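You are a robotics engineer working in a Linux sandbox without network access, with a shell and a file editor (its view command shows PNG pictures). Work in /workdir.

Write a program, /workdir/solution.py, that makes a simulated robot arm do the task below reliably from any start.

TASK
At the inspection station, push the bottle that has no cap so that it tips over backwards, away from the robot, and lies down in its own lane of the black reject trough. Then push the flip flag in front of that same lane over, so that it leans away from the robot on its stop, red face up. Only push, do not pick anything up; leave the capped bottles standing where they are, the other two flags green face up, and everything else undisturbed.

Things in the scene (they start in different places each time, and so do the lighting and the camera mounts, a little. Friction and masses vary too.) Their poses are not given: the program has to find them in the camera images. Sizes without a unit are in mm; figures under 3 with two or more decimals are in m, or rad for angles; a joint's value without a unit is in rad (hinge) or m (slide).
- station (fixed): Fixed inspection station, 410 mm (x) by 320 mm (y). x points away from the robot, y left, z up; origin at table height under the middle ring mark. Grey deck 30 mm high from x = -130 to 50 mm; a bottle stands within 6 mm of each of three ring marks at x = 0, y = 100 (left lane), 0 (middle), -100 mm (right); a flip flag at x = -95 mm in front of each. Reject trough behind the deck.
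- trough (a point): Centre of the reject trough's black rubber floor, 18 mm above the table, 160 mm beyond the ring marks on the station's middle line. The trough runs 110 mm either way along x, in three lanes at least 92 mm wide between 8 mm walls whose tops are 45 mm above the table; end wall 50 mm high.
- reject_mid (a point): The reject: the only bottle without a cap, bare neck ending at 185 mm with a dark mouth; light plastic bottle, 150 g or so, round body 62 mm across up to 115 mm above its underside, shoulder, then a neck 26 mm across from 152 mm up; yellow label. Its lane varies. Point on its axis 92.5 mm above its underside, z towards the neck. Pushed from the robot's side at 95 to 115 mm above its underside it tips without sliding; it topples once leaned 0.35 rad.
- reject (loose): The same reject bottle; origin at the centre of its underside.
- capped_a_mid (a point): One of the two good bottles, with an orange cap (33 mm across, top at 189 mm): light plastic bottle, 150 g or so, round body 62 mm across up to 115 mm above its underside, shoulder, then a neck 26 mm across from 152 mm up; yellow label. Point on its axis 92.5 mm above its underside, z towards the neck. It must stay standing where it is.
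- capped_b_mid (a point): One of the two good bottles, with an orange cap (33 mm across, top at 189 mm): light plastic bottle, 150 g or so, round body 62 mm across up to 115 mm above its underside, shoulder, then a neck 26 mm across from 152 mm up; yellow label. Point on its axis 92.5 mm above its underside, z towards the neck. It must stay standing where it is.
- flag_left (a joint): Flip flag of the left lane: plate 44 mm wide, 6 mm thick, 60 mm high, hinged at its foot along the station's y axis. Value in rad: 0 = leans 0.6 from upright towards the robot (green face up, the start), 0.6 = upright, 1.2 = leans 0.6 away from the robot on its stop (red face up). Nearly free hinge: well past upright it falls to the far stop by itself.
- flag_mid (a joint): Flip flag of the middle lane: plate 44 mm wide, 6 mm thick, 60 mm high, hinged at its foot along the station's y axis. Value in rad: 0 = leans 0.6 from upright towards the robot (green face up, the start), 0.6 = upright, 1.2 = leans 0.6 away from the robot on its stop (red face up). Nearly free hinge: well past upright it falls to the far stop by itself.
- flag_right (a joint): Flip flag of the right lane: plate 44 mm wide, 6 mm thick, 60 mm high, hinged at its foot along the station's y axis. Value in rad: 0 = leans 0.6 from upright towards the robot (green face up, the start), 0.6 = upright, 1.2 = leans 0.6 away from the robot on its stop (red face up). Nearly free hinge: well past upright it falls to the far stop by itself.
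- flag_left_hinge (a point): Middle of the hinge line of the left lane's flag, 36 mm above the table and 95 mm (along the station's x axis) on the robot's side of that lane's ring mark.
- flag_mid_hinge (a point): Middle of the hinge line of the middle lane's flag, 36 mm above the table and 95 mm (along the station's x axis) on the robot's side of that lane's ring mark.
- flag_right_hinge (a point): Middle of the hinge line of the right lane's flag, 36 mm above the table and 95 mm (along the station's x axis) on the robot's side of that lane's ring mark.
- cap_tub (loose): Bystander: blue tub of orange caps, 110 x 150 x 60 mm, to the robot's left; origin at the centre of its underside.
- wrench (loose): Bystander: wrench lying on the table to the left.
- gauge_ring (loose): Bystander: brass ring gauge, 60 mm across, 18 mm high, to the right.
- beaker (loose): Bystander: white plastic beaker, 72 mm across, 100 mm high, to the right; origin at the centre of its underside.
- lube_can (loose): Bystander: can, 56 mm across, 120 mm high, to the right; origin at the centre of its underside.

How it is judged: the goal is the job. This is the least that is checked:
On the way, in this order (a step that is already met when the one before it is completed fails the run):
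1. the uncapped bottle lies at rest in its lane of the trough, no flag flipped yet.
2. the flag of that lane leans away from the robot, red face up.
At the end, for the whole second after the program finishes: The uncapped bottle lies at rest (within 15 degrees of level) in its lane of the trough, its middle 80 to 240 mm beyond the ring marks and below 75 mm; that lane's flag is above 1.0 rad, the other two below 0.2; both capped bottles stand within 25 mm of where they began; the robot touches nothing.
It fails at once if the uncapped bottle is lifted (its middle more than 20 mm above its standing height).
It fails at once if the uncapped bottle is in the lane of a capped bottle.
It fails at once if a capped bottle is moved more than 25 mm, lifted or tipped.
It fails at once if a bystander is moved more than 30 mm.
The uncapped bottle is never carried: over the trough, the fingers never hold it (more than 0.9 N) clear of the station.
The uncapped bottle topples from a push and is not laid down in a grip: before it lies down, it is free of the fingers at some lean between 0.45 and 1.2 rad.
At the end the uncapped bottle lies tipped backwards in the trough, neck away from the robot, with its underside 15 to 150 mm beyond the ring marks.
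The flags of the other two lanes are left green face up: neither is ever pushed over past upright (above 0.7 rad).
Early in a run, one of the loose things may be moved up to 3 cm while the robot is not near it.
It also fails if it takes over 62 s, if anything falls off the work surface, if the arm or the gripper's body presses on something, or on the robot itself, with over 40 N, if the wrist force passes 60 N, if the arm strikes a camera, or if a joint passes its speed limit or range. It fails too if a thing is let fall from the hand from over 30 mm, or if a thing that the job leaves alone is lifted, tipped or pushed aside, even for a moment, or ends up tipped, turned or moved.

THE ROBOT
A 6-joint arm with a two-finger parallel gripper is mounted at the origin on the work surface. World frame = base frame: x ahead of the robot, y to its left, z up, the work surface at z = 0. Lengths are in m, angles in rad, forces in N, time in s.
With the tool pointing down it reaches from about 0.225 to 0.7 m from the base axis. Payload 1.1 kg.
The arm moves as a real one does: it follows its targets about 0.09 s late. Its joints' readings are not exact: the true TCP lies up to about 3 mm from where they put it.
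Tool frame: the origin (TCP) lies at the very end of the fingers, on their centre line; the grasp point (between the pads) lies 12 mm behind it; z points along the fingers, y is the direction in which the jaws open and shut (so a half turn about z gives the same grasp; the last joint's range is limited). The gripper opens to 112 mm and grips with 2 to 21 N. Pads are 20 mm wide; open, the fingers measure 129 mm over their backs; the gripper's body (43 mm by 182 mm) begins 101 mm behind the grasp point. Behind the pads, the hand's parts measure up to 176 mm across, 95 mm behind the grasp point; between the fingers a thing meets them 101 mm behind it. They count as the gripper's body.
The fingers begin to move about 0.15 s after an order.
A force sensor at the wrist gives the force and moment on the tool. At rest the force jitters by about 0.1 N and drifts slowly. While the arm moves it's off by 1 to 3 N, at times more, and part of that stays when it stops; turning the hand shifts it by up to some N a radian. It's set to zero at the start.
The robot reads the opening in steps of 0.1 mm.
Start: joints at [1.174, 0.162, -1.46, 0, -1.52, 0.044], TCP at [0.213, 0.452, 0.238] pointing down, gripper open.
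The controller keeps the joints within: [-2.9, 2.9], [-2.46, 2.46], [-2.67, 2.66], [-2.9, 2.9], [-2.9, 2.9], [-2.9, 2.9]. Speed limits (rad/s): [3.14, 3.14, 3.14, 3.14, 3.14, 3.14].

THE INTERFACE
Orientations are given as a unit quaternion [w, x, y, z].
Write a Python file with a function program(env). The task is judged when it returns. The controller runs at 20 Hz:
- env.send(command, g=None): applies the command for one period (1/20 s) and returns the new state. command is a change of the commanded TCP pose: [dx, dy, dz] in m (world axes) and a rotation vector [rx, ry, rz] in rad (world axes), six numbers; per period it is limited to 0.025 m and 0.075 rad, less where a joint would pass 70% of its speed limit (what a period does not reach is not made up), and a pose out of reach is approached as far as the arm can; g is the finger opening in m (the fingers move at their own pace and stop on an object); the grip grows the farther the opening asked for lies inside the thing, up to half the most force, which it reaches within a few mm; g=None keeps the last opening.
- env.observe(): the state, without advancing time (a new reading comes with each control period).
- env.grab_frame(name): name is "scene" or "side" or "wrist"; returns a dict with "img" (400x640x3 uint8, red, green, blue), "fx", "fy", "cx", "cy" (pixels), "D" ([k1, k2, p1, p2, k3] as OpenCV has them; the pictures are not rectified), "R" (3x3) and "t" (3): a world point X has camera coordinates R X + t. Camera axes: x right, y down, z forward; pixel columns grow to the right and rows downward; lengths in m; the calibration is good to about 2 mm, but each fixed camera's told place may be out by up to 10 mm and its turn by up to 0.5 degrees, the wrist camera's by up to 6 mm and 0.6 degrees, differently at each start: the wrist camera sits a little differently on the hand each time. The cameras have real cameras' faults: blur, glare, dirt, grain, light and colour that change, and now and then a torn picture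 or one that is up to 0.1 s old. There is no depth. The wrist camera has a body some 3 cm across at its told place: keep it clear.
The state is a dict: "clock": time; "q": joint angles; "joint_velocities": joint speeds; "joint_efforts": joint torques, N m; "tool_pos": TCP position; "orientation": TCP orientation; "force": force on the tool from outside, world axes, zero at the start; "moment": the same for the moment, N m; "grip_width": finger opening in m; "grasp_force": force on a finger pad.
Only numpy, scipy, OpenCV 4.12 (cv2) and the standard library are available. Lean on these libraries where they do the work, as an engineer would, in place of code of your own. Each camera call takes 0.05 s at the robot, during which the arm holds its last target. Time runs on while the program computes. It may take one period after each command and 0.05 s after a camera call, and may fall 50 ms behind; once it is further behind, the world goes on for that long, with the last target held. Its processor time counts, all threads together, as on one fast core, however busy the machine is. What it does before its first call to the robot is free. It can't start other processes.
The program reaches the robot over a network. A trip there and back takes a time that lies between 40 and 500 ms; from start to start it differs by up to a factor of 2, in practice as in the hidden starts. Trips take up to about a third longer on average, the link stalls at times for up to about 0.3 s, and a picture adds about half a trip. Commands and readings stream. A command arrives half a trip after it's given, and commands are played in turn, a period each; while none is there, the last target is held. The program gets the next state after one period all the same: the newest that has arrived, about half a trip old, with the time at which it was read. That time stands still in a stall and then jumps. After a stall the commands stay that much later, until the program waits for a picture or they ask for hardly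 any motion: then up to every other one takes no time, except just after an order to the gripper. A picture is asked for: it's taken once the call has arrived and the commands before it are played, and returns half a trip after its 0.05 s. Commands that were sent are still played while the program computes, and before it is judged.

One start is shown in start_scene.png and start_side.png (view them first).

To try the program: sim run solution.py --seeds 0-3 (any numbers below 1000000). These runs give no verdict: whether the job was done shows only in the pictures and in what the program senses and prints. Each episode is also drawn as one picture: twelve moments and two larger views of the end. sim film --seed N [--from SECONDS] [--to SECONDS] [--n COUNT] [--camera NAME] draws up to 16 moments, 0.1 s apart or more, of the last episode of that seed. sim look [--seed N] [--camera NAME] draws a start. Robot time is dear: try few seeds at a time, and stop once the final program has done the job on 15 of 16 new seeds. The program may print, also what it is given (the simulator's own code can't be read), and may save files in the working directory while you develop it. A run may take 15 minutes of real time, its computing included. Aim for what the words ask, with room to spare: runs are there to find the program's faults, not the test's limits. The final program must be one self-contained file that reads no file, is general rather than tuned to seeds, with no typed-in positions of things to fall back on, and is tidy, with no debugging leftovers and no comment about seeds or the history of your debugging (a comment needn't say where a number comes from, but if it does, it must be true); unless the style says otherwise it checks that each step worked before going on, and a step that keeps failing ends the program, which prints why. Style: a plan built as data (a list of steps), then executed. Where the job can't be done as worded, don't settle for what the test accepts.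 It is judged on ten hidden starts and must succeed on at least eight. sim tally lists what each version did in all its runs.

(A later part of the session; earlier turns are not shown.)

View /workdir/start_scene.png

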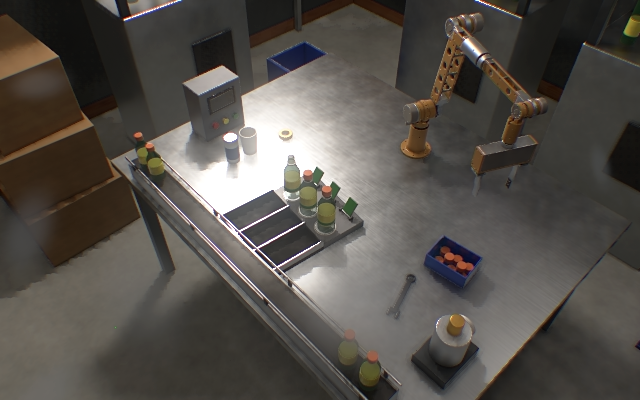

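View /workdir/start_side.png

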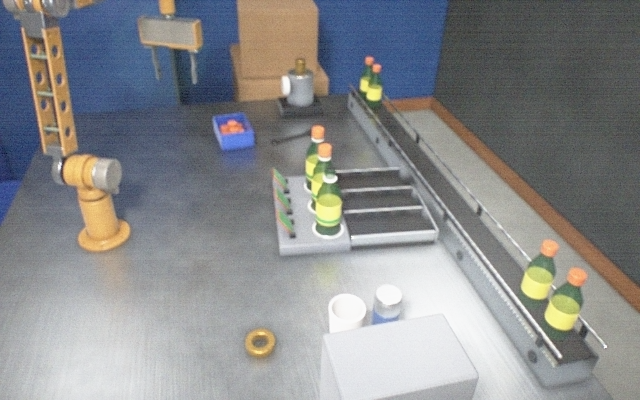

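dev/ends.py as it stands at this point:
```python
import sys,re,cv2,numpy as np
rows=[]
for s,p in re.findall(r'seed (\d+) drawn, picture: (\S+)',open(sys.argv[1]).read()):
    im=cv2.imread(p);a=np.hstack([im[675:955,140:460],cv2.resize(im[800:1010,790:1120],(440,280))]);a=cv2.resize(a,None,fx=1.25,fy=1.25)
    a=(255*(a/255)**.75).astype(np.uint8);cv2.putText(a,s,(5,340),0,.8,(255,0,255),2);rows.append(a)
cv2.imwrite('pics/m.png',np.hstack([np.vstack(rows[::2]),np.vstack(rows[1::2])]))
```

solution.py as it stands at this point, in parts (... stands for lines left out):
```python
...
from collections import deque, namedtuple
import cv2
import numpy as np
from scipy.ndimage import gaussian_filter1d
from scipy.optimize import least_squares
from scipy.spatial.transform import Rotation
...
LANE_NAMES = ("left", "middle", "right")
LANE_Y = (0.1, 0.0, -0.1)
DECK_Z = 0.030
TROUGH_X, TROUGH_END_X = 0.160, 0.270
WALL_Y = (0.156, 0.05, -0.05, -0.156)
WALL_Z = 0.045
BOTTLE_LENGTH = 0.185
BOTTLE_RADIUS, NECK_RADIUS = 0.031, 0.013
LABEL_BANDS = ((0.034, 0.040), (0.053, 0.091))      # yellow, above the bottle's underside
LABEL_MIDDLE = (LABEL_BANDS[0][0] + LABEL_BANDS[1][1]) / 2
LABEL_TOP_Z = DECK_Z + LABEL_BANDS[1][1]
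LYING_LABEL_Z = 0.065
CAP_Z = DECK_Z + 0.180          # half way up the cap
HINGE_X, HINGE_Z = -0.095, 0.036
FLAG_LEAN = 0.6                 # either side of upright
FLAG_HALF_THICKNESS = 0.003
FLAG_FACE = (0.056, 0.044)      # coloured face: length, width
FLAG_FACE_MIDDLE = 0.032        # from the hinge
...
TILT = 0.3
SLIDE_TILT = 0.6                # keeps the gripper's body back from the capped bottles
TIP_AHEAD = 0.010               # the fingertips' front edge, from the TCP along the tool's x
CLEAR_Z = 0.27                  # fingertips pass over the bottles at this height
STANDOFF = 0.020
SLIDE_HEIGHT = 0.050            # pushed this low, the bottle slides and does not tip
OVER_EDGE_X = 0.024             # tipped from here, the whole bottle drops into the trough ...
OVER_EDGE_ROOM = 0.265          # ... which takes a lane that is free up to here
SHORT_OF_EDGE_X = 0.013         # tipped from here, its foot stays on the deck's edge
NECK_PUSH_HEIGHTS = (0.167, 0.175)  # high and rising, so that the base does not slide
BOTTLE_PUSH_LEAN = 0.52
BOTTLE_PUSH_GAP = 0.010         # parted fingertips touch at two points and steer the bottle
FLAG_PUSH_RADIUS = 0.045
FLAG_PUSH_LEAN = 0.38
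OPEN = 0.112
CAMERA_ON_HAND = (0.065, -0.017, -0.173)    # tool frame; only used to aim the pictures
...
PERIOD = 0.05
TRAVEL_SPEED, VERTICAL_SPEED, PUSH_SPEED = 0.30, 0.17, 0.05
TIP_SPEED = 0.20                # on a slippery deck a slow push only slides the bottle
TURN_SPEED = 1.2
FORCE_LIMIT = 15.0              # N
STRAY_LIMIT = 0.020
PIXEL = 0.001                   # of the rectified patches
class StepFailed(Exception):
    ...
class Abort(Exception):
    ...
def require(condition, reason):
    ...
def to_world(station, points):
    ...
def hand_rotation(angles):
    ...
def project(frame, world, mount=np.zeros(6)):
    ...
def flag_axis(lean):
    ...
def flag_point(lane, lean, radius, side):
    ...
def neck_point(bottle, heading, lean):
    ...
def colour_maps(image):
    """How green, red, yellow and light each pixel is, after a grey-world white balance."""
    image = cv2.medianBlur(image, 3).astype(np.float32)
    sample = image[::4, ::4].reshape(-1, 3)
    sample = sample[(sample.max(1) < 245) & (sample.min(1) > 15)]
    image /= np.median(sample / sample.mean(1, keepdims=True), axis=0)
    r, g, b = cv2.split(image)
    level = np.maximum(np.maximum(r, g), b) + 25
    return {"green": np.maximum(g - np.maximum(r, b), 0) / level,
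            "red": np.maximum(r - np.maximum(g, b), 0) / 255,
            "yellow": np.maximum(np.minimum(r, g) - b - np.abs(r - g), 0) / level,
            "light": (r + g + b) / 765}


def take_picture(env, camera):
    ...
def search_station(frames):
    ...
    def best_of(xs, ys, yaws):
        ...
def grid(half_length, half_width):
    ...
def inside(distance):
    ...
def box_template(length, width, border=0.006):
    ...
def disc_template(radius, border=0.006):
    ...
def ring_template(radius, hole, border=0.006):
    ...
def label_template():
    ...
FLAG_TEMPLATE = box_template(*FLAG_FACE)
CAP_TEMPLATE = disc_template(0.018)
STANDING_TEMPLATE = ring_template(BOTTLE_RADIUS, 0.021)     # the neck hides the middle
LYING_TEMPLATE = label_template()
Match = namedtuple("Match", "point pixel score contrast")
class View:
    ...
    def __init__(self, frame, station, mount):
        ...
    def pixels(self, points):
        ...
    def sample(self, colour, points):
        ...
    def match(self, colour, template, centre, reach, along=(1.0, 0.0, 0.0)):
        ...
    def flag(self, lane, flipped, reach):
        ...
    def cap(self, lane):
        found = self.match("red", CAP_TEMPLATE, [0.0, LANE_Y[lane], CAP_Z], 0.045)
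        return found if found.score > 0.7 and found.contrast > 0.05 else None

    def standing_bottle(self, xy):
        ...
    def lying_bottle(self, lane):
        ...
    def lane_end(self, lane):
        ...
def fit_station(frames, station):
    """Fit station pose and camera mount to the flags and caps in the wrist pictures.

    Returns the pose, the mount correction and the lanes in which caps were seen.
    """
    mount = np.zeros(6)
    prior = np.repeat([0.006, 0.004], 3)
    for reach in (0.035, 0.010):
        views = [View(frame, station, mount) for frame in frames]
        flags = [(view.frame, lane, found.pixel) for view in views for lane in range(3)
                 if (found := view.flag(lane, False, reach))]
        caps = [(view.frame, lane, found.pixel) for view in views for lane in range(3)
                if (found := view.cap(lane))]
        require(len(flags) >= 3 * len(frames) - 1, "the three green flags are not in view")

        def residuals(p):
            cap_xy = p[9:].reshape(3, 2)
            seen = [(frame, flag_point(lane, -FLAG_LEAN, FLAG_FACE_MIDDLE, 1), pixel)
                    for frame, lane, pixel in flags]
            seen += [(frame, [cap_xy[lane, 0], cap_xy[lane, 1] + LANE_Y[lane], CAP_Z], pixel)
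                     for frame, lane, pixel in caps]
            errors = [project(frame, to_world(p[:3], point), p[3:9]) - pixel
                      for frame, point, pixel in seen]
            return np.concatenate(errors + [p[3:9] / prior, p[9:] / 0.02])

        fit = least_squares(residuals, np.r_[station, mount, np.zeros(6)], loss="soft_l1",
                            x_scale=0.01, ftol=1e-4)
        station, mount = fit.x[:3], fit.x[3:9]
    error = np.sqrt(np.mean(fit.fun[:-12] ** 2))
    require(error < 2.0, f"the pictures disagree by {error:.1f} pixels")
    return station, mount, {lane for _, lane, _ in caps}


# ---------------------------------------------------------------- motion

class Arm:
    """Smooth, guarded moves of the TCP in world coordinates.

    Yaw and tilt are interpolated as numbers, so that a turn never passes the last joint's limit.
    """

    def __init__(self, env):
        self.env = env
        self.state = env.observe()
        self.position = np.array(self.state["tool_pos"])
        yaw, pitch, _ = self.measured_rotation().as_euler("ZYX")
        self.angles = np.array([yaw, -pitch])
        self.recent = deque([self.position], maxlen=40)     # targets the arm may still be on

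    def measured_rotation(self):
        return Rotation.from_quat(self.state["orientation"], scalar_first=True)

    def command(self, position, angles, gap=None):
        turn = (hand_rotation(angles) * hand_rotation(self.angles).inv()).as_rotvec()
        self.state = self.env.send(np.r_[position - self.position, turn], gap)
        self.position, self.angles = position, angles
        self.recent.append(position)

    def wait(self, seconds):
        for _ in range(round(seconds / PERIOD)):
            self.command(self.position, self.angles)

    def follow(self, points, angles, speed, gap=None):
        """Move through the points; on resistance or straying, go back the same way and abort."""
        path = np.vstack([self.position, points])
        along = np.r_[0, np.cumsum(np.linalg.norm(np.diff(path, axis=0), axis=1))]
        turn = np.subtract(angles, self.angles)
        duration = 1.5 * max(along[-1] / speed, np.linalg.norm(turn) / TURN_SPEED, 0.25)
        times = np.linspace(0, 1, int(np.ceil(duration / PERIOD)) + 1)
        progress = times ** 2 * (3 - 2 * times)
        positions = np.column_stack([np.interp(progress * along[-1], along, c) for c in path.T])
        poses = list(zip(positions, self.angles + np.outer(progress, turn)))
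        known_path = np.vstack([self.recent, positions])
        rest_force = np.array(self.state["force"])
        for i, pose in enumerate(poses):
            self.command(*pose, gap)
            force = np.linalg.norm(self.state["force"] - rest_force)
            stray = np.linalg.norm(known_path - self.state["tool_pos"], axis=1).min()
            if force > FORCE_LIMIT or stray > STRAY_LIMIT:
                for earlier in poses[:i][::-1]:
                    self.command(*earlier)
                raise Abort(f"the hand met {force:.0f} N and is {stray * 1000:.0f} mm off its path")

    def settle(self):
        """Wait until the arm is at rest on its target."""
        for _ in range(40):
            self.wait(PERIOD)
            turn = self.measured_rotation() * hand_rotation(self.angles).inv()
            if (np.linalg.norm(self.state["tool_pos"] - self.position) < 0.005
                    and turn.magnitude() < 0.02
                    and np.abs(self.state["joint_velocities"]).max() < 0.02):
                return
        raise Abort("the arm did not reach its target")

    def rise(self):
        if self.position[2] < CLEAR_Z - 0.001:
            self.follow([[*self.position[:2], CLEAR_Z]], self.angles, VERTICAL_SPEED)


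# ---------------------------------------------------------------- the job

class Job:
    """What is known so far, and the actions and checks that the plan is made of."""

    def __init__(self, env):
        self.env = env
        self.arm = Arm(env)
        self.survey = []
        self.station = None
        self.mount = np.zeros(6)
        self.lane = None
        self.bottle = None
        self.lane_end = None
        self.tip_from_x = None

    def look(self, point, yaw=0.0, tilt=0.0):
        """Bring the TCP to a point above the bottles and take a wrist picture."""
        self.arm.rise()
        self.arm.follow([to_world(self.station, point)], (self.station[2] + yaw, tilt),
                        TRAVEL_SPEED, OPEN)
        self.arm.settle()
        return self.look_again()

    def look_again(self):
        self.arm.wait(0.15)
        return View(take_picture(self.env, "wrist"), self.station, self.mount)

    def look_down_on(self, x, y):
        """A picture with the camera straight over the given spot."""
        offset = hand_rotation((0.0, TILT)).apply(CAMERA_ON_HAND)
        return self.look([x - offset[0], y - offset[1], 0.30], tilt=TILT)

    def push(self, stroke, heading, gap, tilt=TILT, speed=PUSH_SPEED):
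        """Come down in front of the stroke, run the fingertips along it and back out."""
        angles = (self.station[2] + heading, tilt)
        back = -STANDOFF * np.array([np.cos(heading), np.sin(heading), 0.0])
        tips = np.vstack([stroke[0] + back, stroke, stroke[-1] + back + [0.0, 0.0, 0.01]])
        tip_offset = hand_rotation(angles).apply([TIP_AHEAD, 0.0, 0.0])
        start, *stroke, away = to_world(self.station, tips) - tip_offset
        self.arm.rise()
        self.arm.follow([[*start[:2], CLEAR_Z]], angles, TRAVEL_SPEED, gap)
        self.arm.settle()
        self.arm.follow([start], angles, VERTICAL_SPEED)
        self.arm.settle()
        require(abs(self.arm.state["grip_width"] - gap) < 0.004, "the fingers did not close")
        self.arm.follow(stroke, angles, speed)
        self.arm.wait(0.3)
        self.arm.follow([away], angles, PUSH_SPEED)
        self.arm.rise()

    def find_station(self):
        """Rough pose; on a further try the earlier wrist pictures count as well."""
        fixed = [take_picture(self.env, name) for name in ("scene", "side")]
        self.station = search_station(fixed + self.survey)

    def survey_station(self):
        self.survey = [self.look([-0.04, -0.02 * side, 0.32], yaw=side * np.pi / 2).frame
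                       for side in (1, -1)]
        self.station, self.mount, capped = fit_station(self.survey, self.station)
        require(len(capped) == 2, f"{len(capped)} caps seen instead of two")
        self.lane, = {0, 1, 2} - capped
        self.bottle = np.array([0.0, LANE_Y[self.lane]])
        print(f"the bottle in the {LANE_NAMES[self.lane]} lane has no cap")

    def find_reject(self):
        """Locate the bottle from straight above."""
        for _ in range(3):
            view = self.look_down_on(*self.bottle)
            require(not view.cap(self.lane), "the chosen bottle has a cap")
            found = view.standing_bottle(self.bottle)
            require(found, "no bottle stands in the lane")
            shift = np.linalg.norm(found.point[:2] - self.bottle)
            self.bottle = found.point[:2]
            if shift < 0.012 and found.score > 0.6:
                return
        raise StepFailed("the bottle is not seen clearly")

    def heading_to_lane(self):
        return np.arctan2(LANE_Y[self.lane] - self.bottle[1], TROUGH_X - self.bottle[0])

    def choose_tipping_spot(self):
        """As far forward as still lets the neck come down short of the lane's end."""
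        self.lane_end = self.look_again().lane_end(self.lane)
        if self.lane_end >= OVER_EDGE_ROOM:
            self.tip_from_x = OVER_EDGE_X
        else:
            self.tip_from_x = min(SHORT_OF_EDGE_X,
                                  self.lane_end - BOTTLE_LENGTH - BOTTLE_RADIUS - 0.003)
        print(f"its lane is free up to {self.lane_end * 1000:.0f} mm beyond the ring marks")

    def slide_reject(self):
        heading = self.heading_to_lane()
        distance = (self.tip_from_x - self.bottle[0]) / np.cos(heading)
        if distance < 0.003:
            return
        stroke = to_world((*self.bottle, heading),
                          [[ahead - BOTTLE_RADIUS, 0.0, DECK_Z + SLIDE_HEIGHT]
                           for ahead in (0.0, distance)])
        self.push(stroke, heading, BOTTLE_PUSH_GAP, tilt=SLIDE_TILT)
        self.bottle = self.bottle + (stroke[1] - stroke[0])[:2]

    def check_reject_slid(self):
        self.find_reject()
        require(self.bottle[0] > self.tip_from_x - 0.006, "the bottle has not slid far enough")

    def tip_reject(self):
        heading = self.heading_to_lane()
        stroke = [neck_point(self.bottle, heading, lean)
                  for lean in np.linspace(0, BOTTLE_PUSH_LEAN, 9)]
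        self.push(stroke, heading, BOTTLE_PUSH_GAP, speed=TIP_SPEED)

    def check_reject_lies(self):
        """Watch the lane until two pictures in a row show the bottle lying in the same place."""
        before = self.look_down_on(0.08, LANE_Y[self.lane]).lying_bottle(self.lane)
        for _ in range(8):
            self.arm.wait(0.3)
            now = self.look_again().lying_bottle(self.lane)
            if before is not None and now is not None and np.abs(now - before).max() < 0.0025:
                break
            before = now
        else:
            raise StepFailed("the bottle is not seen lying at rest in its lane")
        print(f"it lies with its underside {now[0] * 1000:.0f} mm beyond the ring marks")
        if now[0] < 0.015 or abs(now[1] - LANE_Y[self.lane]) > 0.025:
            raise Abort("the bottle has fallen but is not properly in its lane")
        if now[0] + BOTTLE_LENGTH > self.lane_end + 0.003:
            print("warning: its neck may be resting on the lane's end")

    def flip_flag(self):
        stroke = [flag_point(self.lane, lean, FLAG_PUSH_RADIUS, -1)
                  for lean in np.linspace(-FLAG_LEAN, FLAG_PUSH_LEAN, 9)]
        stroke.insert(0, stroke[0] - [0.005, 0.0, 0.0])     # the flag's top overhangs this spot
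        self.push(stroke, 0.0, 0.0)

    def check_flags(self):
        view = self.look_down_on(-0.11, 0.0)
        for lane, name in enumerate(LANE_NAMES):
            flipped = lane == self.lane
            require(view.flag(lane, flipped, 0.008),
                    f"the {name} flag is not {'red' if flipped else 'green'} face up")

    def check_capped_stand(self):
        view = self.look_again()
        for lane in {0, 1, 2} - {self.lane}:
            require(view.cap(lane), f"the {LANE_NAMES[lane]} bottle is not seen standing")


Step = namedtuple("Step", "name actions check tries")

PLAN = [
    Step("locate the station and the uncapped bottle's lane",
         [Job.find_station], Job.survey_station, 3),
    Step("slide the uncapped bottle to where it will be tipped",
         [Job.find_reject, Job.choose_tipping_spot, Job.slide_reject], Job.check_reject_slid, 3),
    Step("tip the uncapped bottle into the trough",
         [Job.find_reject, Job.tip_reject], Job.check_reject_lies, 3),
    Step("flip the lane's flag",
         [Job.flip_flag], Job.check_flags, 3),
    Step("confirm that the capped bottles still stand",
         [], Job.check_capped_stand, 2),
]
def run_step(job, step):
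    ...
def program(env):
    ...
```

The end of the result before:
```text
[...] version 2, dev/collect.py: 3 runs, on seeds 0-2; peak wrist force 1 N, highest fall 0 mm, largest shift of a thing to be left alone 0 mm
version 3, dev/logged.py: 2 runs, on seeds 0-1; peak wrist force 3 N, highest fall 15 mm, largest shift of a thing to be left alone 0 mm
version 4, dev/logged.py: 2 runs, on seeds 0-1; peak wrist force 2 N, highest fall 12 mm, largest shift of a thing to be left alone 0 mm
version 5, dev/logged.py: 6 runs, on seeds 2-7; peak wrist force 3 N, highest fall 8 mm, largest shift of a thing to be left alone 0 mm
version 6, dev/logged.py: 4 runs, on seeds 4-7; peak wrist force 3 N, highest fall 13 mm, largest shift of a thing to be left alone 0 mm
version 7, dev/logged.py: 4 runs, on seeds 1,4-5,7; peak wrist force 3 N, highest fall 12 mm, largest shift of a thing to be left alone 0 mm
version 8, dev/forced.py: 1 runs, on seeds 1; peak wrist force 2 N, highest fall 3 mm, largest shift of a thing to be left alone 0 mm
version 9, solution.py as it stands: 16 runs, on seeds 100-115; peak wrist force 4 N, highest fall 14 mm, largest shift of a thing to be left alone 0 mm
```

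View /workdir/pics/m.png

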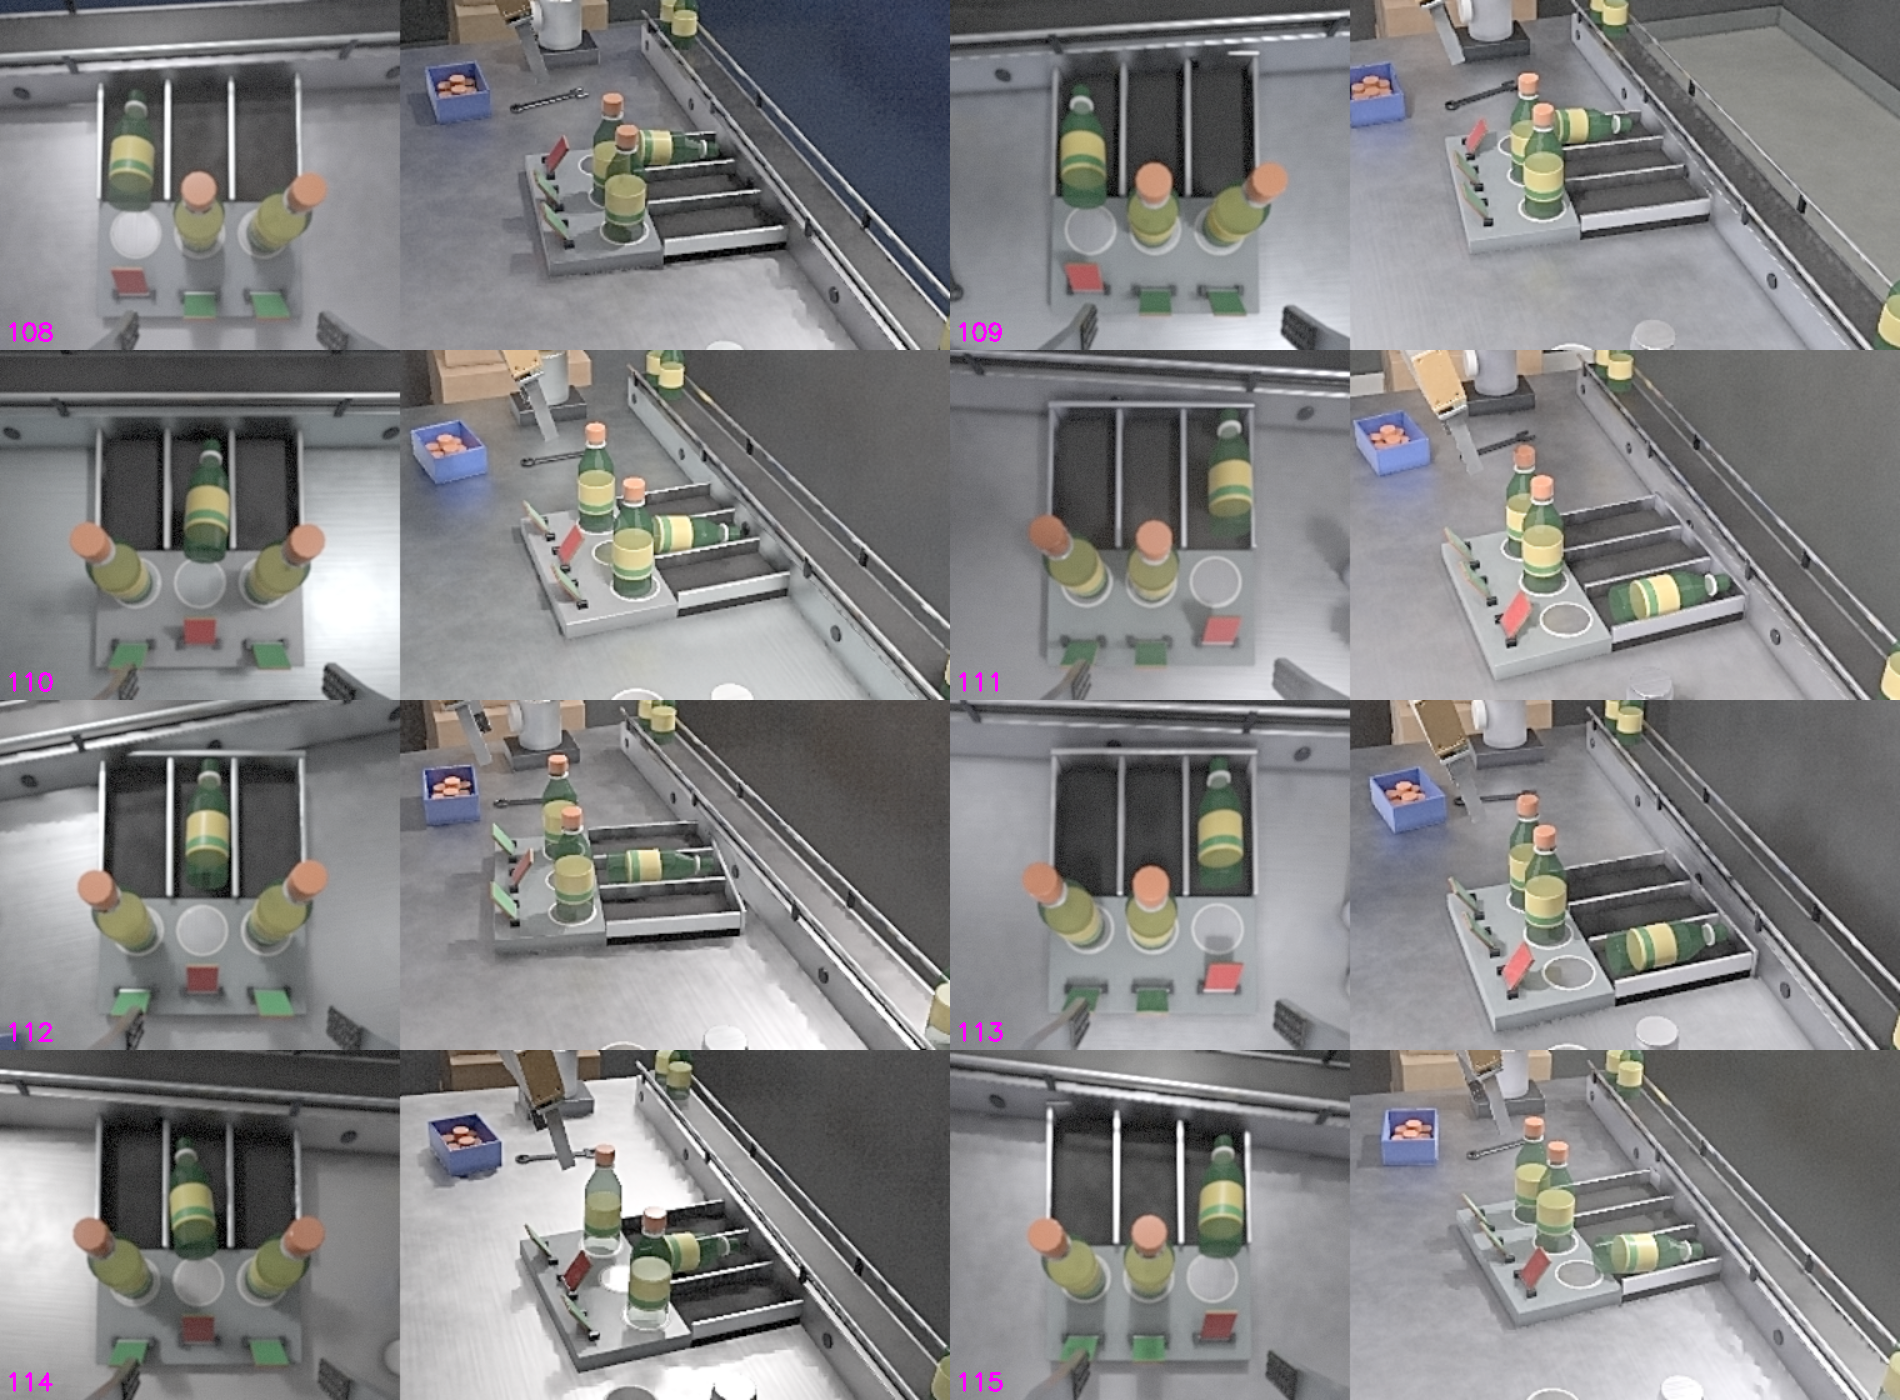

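```bash
cd /workdir; python3 - <<'E'
s=open('solution.py').read()
a=s.index('    def check_flags'); b=s.index('Step = namedtuple')
s=s[:a]+'''    def look_at_flags(self):
        """A picture with all flags and caps in it, clear of the open fingers."""
        return self.look([-0.14, -0.017, 0.30], tilt=0.2)

    def check_flag_flipped(self):
        require(self.look_at_flags().flag(self.lane, True, 0.008), "it is not seen red face up")

    def check_other_lanes(self):
        view = self.look_at_flags()
        for lane in {0, 1, 2} - {self.lane}:
            name = LANE_NAMES[lane]
            require(view.flag(lane, False, 0.008), f"the {name} flag is not seen green face up")
            require(view.cap(lane), f"the {name} bottle is not seen standing")


'''+s[b:]
s=s.replace('Job.check_flags, 3','Job.check_flag_flipped, 2').replace('confirm that the capped bottles still stand','confirm that the other two lanes are undisturbed').replace('Job.check_capped_stand','Job.check_other_lanes')
open('solution.py','w').write(s)
E
awk 'length>100' solution.py; tail -42 solution.py | head -20; sim run solution.py --seeds 113 | grep -v 'done: [lst]';  sim run solution.py --seeds 200-207 | tee dev/final3.txt | grep -v -e 'done: [lst]' -e drawn -e printed; python3 dev/ends.py dev/final3.txt
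```

View /workdir/pics/m.png

```text
            name = LANE_NAMES[lane]
            require(view.flag(lane, False, 0.008), f"the {name} flag is not seen green face up")
            require(view.cap(lane), f"the {name} bottle is not seen standing")


Step = namedtuple("Step", "name actions check tries")

PLAN = [
    Step("locate the station and the uncapped bottle's lane",
         [Job.find_station], Job.survey_station, 3),
    Step("slide the uncapped bottle to where it will be tipped",
         [Job.find_reject, Job.choose_tipping_spot, Job.slide_reject], Job.check_reject_slid, 3),
    Step("tip the uncapped bottle into the trough",
         [Job.find_reject, Job.tip_reject], Job.check_reject_lies, 3),
    Step("flip the lane's flag",
         [Job.flip_flag], Job.check_flag_flipped, 2),
    Step("confirm that the other two lanes are undisturbed",
         [], Job.check_other_lanes, 2),
]

seed 113: ran (38.33 s, 0.1 s of it while the program computed)
  peaks (forces smoothed over 0.04 s; joint_speed as a share of its limit): {'wrist_N': 3.77, 'joint_speed': 0.55}
  printed:
    the bottle in the right lane has no cap
    its lane is free up to 266 mm beyond the ring marks
    it lies with its underside 68 mm beyond the ring marks
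    done: flip the lane's flag
    done: confirm that the other two lanes are undisturbed
seed 113 drawn, picture: /workdir/pics/film_40_113.png
1 run
seed 200: ran (38.18 s, 0.11 s of it while the program computed)
  peaks (forces smoothed over 0.04 s; joint_speed as a share of its limit): {'wrist_N': 2.35, 'joint_speed': 0.57}
    the bottle in the middle lane has no cap
    its lane is free up to 254 mm beyond the ring marks
    it lies with its underside 39 mm beyond the ring marks
    done: flip the lane's flag
    done: confirm that the other two lanes are undisturbed
seed 201: ran (37.72 s, 0.08 s of it while the program computed)
  peaks (forces smoothed over 0.04 s; joint_speed as a share of its limit): {'wrist_N': 2.34, 'joint_speed': 0.6}
    the bottle in the left lane has no cap
    its lane is free up to 240 mm beyond the ring marks
    it lies with its underside 37 mm beyond the ring marks
    done: flip the lane's flag
    done: confirm that the other two lanes are undisturbed
seed 202: ran (38.68 s, 0.18 s of it while the program computed)
  peaks (forces smoothed over 0.04 s; joint_speed as a share of its limit): {'wrist_N': 2.16, 'joint_speed': 0.57}
    the bottle in the middle lane has no cap
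    its lane is free up to 269 mm beyond the ring marks
    it lies with its underside 72 mm beyond the ring marks
    done: flip the lane's flag
    done: confirm that the other two lanes are undisturbed
seed 203: ran (38.91 s, 0.08 s of it while the program computed)
  peaks (forces smoothed over 0.04 s; joint_speed as a share of its limit): {'wrist_N': 1.86, 'joint_speed': 0.59}
    the bottle in the right lane has no cap
    its lane is free up to 257 mm beyond the ring marks
    it lies with its underside 36 mm beyond the ring marks
    done: flip the lane's flag
    done: confirm that the other two lanes are undisturbed
seed 204: ran (37.93 s, 0.08 s of it while the program computed)
  peaks (forces smoothed over 0.04 s; joint_speed as a share of its limit): {'wrist_N': 2.56, 'joint_speed': 0.57}
    the bottle in the left lane has no cap
    its lane is free up to 250 mm beyond the ring marks
    it lies with its underside 38 mm beyond the ring marks
    done: flip the lane's flag
    done: confirm that the other two lanes are undisturbed
seed 205: ran (57.36 s, 0.61 s of it while the program computed)
  peaks (forces smoothed over 0.04 s; joint_speed as a share of its limit): {'wrist_N': 3.46, 'joint_speed': 0.6}
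    locate the station and the uncapped bottle's lane: 3 caps seen instead of two
    locate the station and the uncapped bottle's lane: 3 caps seen instead of two
    the bottle in the left lane has no cap
    its lane is free up to 235 mm beyond the ring marks
    it lies with its underside 38 mm beyond the ring marks
    done: flip the lane's flag
    done: confirm that the other two lanes are undisturbed
seed 206: ran (38.02 s, 0.09 s of it while the program computed)
  peaks (forces smoothed over 0.04 s; joint_speed as a share of its limit): {'wrist_N': 2.81, 'joint_speed': 0.59}
    the bottle in the left lane has no cap
    its lane is free up to 239 mm beyond the ring marks
    it lies with its underside 39 mm beyond the ring marks
    done: flip the lane's flag
    done: confirm that the other two lanes are undisturbed
seed 207: ran (38.69 s, 0.14 s of it while the program computed)
  peaks (forces smoothed over 0.04 s; joint_speed as a share of its limit): {'wrist_N': 2.37, 'joint_speed': 0.57}
    the bottle in the left lane has no cap
    its lane is free up to 270 mm beyond the ring marks
    it lies with its underside 73 mm beyond the ring marks
    done: flip the lane's flag
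    done: confirm that the other two lanes are undisturbed
8 run
```

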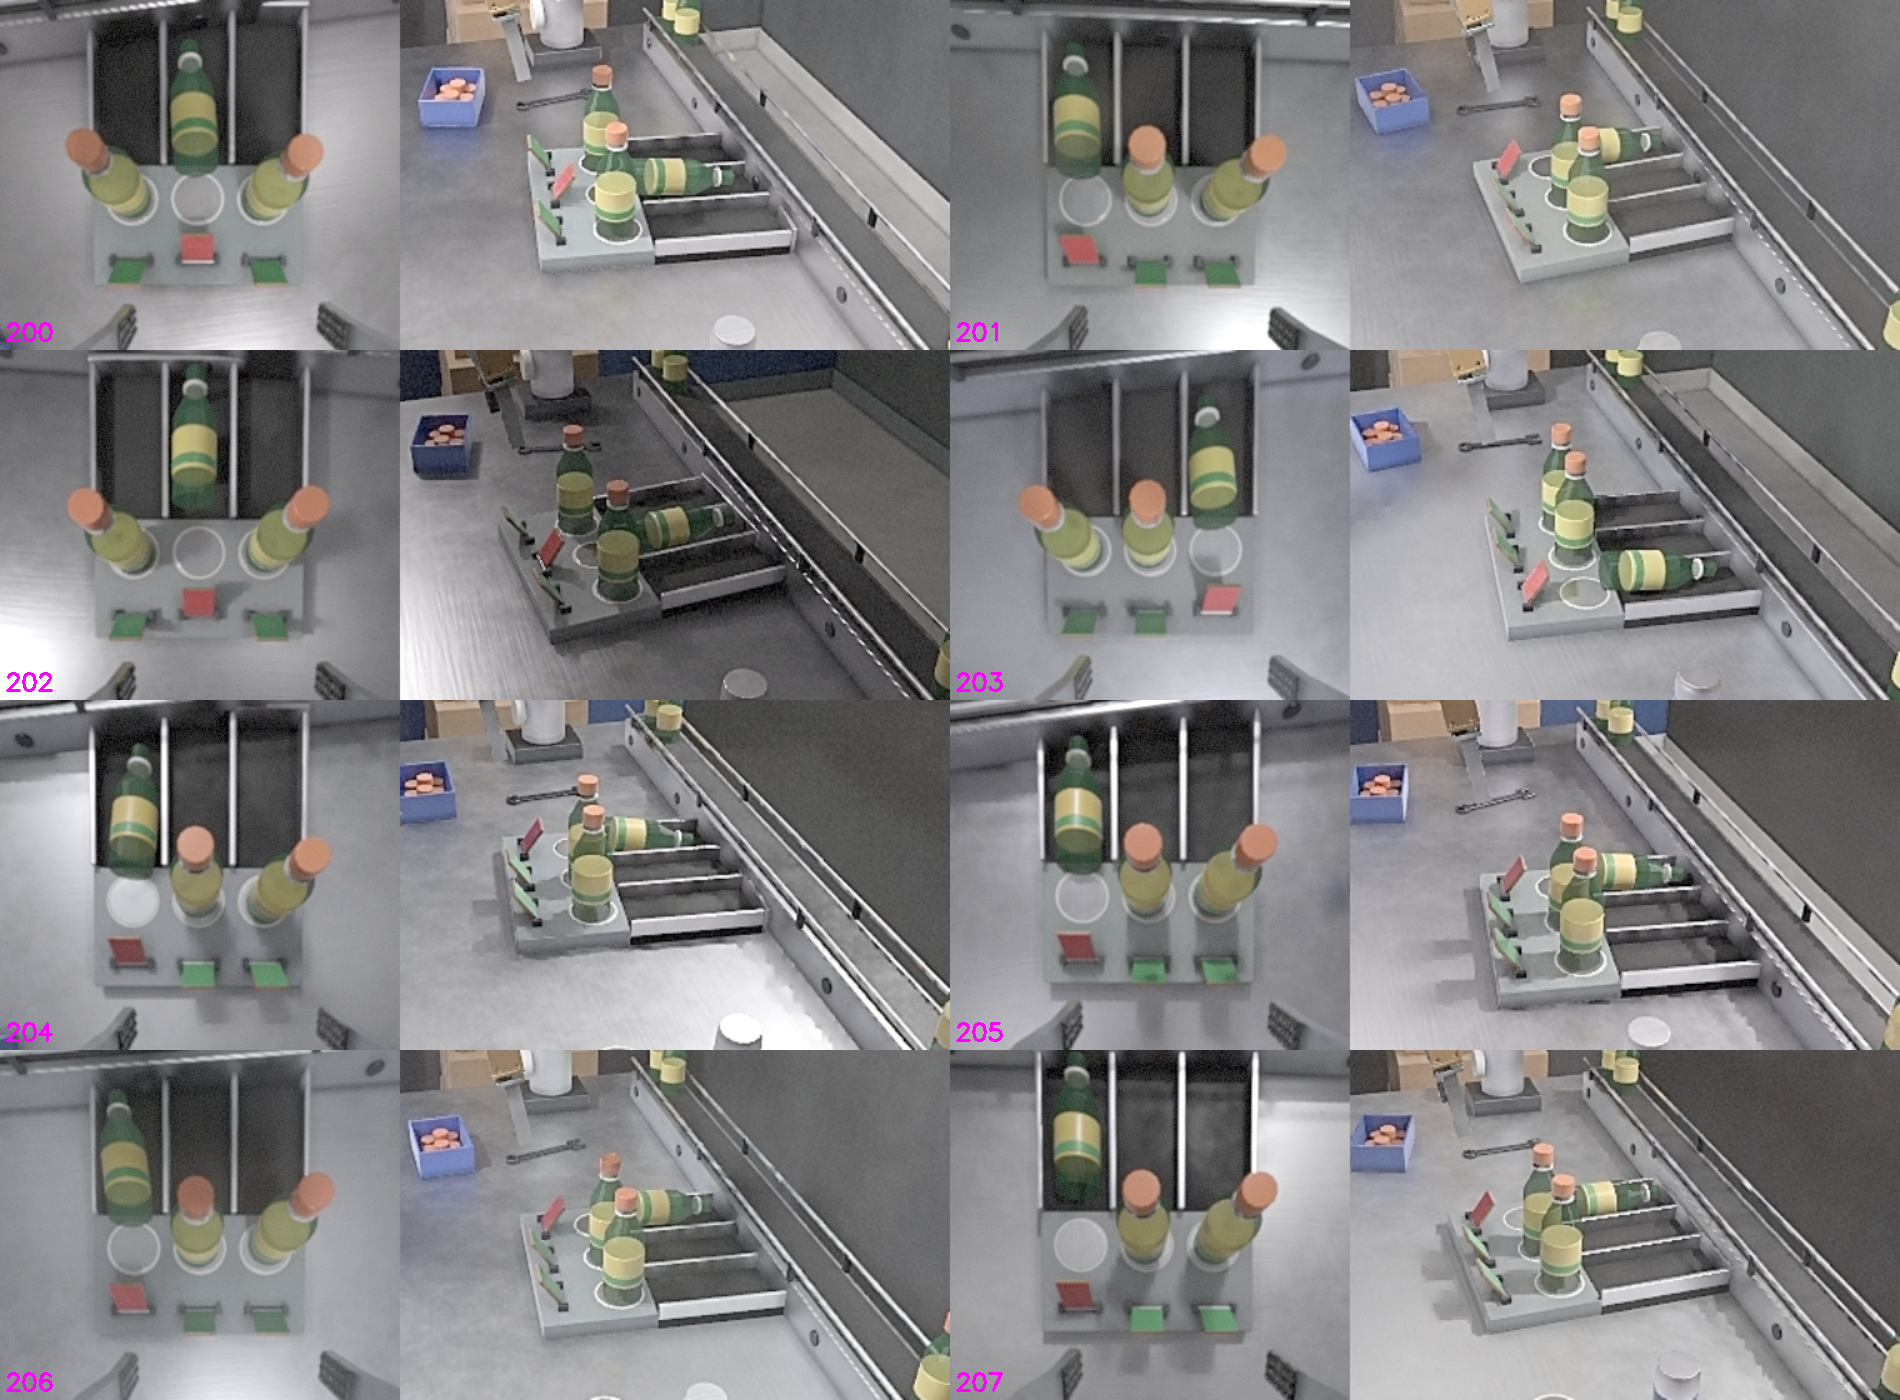

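```bash
cd /workdir; (cat solution.py dev/tail.py; echo "PLAN=[PLAN[0]._replace(tries=1)]") > dev/survey_only.py; sim run dev/survey_only.py --seeds 205; cat > dev/t6.py <<'E'
import sys,pickle,glob,os;sys.path.insert(0,'.')
from solution import *
ps=sorted(glob.glob('data/r_*'),key=os.path.getmtime)
for p in ps:
    L,F,b=pickle.load(open(p,'rb'));S,M=L[-1][2:4]
    for i in (2,3):
        f=L[i][1];f.update(colour_maps(f['img']));v=View(f,S,M)
        print(p,[(np.round(m.point[:2]*1e3).tolist(),round(float(m.score),2),round(float(m.contrast),2)) for l in range(3) for m in [v.match("red", CAP_TEMPLATE, [0.0, LANE_Y[l], CAP_Z], 0.045)]])
cv2.imwrite('pics/m.png',np.vstack([np.hstack([L[i][1]['img'][...,::-1] for i in (2,3)]),np.hstack([cv2.cvtColor(np.clip(L[i][1]['red']*900,0,255).astype(np.uint8),cv2.COLOR_GRAY2BGR) for i in (2,3)])]))
E
python3 dev/t6.py
```

View /workdir/pics/m.png

```text
seed 205: ran (10.58 s, 0.27 s of it while the program computed)
  peaks (forces smoothed over 0.04 s; joint_speed as a share of its limit): {'wrist_N': 3.49, 'joint_speed': 0.39}
  printed:
    the bottle in the left lane has no cap
    done: locate the station and the uncapped bottle's lane
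    427738 [ 0.6152 -0.0584 -0.1236] [ 0.0025  0.0005  0.0002 -0.0015 -0.0025 -0.0019] [0.  0.1] [0.1, 0.2, 4.6, 9.1]
seed 205 drawn, picture: /workdir/pics/film_49_205.png
1 run
data/r_399646.pkl [([5.0, 102.0], 0.81, 0.09), ([17.0, -2.0], 0.34, 0.0), ([3.0, -101.0], 0.75, 0.1)]
data/r_399646.pkl [([4.0, 107.0], 0.93, 0.27), ([-6.0, 45.0], 0.38, 0.01), ([4.0, -105.0], 0.96, 0.3)]
data/r_441960.pkl [([-3.0, 101.0], 0.95, 0.23), ([4.0, -3.0], 0.95, 0.29), ([-23.0, -66.0], 0.56, 0.02)]
data/r_441960.pkl [([-3.0, 102.0], 0.93, 0.27), ([4.0, -3.0], 0.94, 0.3), ([-12.0, -80.0], 0.54, 0.01)]
data/r_410527.pkl [([2.0, 102.0], 0.95, 0.18), ([-28.0, 17.0], 0.57, 0.02), ([-1.0, -98.0], 0.85, 0.24)]
data/r_410527.pkl [([2.0, 103.0], 0.93, 0.16), ([-14.0, -15.0], 0.56, 0.01), ([-1.0, -99.0], 0.95, 0.2)]
data/r_416489.pkl [([6.0, 103.0], 0.96, 0.22), ([-30.0, -42.0], 0.34, 0.0), ([-5.0, -99.0], 0.91, 0.18)]
data/r_416489.pkl [([5.0, 104.0], 0.93, 0.2), ([41.0, 40.0], 0.63, 0.0), ([-5.0, -99.0], 0.95, 0.2)]
data/r_398660.pkl [([-30.0, 72.0], 0.25, 0.0), ([4.0, 0.0], 0.95, 0.19), ([-1.0, -100.0], 0.92, 0.22)]
data/r_398660.pkl [([-14.0, 55.0], 0.13, 0.0), ([3.0, 0.0], 0.95, 0.22), ([-1.0, -99.0], 0.94, 0.22)]
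data/r_446582.pkl [([-4.0, 100.0], 0.96, 0.26), ([-29.0, 11.0], 0.54, 0.01), ([-1.0, -96.0], 0.89, 0.3)]
data/r_446582.pkl [([-4.0, 101.0], 0.93, 0.25), ([-6.0, -18.0], 0.63, 0.01), ([-1.0, -97.0], 0.96, 0.28)]
data/r_408923.pkl [([-1.0, 104.0], 0.89, 0.2), ([5.0, -1.0], 0.94, 0.3), ([-9.0, -85.0], 0.3, 0.01)]
data/r_408923.pkl [([-1.0, 104.0], 0.9, 0.21), ([4.0, 0.0], 0.95, 0.23), ([37.0, -115.0], 0.34, 0.02)]
data/r_437870.pkl [([-9.0, 97.0], 0.34, 0.0), ([1.0, -3.0], 0.95, 0.28), ([-2.0, -98.0], 0.9, 0.25)]
data/r_437870.pkl [([-3.0, 93.0], 0.34, 0.0), ([1.0, -2.0], 0.95, 0.26), ([-1.0, -99.0], 0.95, 0.25)]
data/r_427738.pkl [([-18.0, 76.0], 0.67, 0.04), ([0.0, -2.0], 0.95, 0.29), ([-7.0, -101.0], 0.79, 0.15)]
data/r_427738.pkl [([-5.0, 55.0], 0.49, 0.02), ([2.0, -8.0], 0.96, 0.22), ([-3.0, -111.0], 0.95, 0.33)]
```

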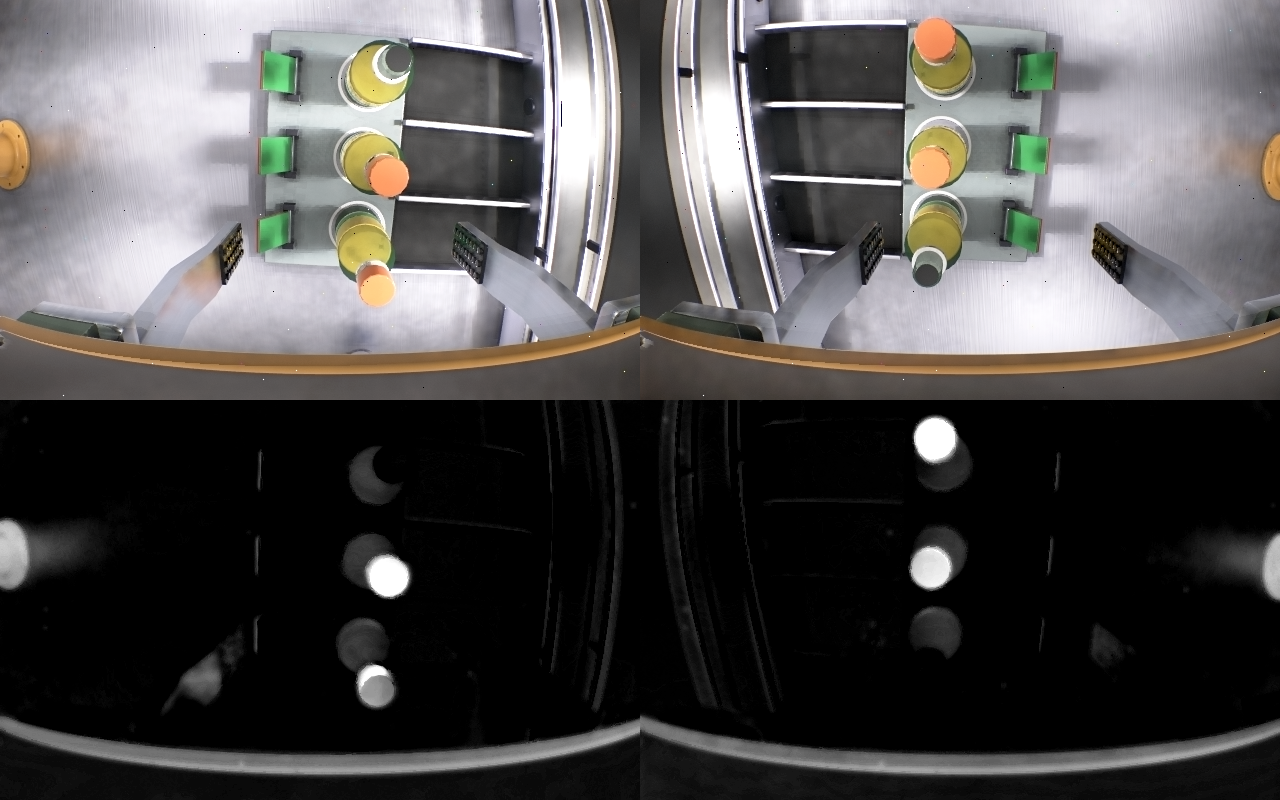

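```bash
cd /workdir; python3 - <<'E'
s=open('solution.py').read()
a='''    return {"green": np.maximum(g - np.maximum(r, b), 0) / level,
            "red": np.maximum(r - np.maximum(g, b), 0) / 255,
'''
assert a in s
s=s.replace(a,'''    warm_yellow = 0.25 * np.maximum(g - b, 0)      # a label in warm light must not count as red
    return {"green": np.maximum(g - np.maximum(r, b), 0) / level,
            "red": np.maximum(r - np.maximum(g, b) - warm_yellow, 0) / 255,
''')
s=s.replace("found.score > 0.7 and found.contrast > 0.05 else None","found.score > 0.7 and found.contrast > 0.04 else None")
open('solution.py','w').write(s)
E
cat > dev/t7.py <<'E'
import sys,pickle,glob,os;sys.path.insert(0,'.')
from solution import *
for p in sorted(glob.glob('data/r_*')):
    L,F,b=pickle.load(open(p,'rb'))
    for gain in (1,1.12):
        fs=[]
        for l in L:
            f=dict(l[1]);im=f['img'].astype(float)
            sat=(im.max(2)-im.min(2))/(im.max(2)+1)>.3;im[sat,0]*=gain
            f.update(colour_maps(np.clip(im,0,255).astype(np.uint8)));fs.append(f)
        S,M,c=fit_station(fs[2:4],search_station(fs[:2]));lane,={0,1,2}-c
        m=lambda f,l:View(f,S,M).match("red", CAP_TEMPLATE, [0.0, LANE_Y[l], CAP_Z], 0.045)
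        t=lambda x:f'{x.score:.2f}/{x.contrast:.2f}'
        fl=View(fs[-1],S,M).flag(lane,True,.008)
        print(p[7:13],gain,'caps',[t(m(f,l)) for f in fs[2:4] for l in c],'reject',[t(m(f,lane)) for f in fs[2:5]],'red flag',fl and t(fl))
E
python3 dev/t7.py
```

```text
398660 1 caps ['0.95/0.17', '0.92/0.20', '0.94/0.19', '0.93/0.19'] reject ['0.18/0.00', '0.18/0.00', '0.28/0.00'] red flag 0.94/0.43
398660 1.12 caps ['0.95/0.22', '0.92/0.25', '0.95/0.25', '0.94/0.25'] reject ['0.27/0.00', '0.13/0.00', '0.27/0.00'] red flag 0.94/0.51
399646 1 caps ['0.36/0.03', '0.49/0.04', '0.92/0.23', '0.95/0.26'] reject ['0.36/0.00', '0.32/0.00', '0.49/0.00'] red flag 0.95/0.48
399646 1.12 caps ['0.36/0.04', '0.45/0.04', '0.92/0.27', '0.97/0.34'] reject ['0.32/0.00', '0.38/0.01', '0.36/0.00'] red flag 0.96/0.51
408923 1 caps ['0.85/0.17', '0.94/0.25', '0.86/0.16', '0.92/0.18'] reject ['0.31/0.01', '0.34/0.02', '0.33/0.02'] red flag 0.94/0.28
408923 1.12 caps ['0.86/0.17', '0.95/0.27', '0.84/0.18', '0.94/0.19'] reject ['0.30/0.01', '0.34/0.02', '0.39/0.02'] red flag 0.95/0.34
410527 1 caps ['0.96/0.15', '0.84/0.20', '0.93/0.15', '0.95/0.18'] reject ['0.34/0.00', '0.27/0.00', '0.19/0.00'] red flag 0.95/0.16
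410527 1.12 caps ['0.92/0.15', '0.77/0.21', '0.92/0.21', '0.96/0.24'] reject ['0.55/0.02', '0.51/0.01', '0.37/0.00'] red flag 0.95/0.18
416489 1 caps ['0.96/0.18', '0.92/0.15', '0.93/0.17', '0.94/0.17'] reject ['0.31/0.00', '0.59/0.00', '0.45/0.00'] red flag 0.85/0.19
416489 1.12 caps ['0.96/0.25', '0.91/0.20', '0.93/0.23', '0.95/0.24'] reject ['0.34/0.00', '0.57/0.00', '0.44/0.00'] red flag 0.85/0.24
427738 1 caps ['0.95/0.25', '0.71/0.11', '0.96/0.17', '0.94/0.29'] reject ['0.22/0.00', '0.35/0.00'] red flag None
427738 1.12 caps ['0.94/0.24', '0.64/0.13', '0.94/0.17', '0.96/0.32'] reject ['0.60/0.03', '0.74/0.04'] red flag None
437870 1 caps ['0.94/0.25', '0.91/0.22', '0.94/0.23', '0.94/0.22'] reject ['0.27/0.00', '0.11/0.00', '0.38/0.03'] red flag 0.94/0.41
437870 1.12 caps ['0.95/0.32', '0.91/0.29', '0.95/0.30', '0.95/0.28'] reject ['0.26/0.00', '0.09/0.00', '0.36/0.03'] red flag 0.94/0.48
441960 1 caps ['0.95/0.18', '0.95/0.24', '0.93/0.23', '0.93/0.26'] reject ['0.32/0.00', '0.31/0.00', '0.17/0.00'] red flag 0.95/0.14
441960 1.12 caps ['0.94/0.19', '0.96/0.26', '0.93/0.28', '0.94/0.33'] reject ['0.55/0.02', '0.49/0.01', '0.31/0.00'] red flag 0.95/0.15
446582 1 caps ['0.95/0.22', '0.88/0.25', '0.94/0.22', '0.95/0.25'] reject ['0.30/0.00', '0.31/0.00', '0.33/0.00'] red flag 0.94/0.35
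446582 1.12 caps ['0.94/0.23', '0.83/0.26', '0.93/0.29', '0.96/0.32'] reject ['0.32/0.00', '0.50/0.00', '0.36/0.00'] red flag 0.94/0.41
```

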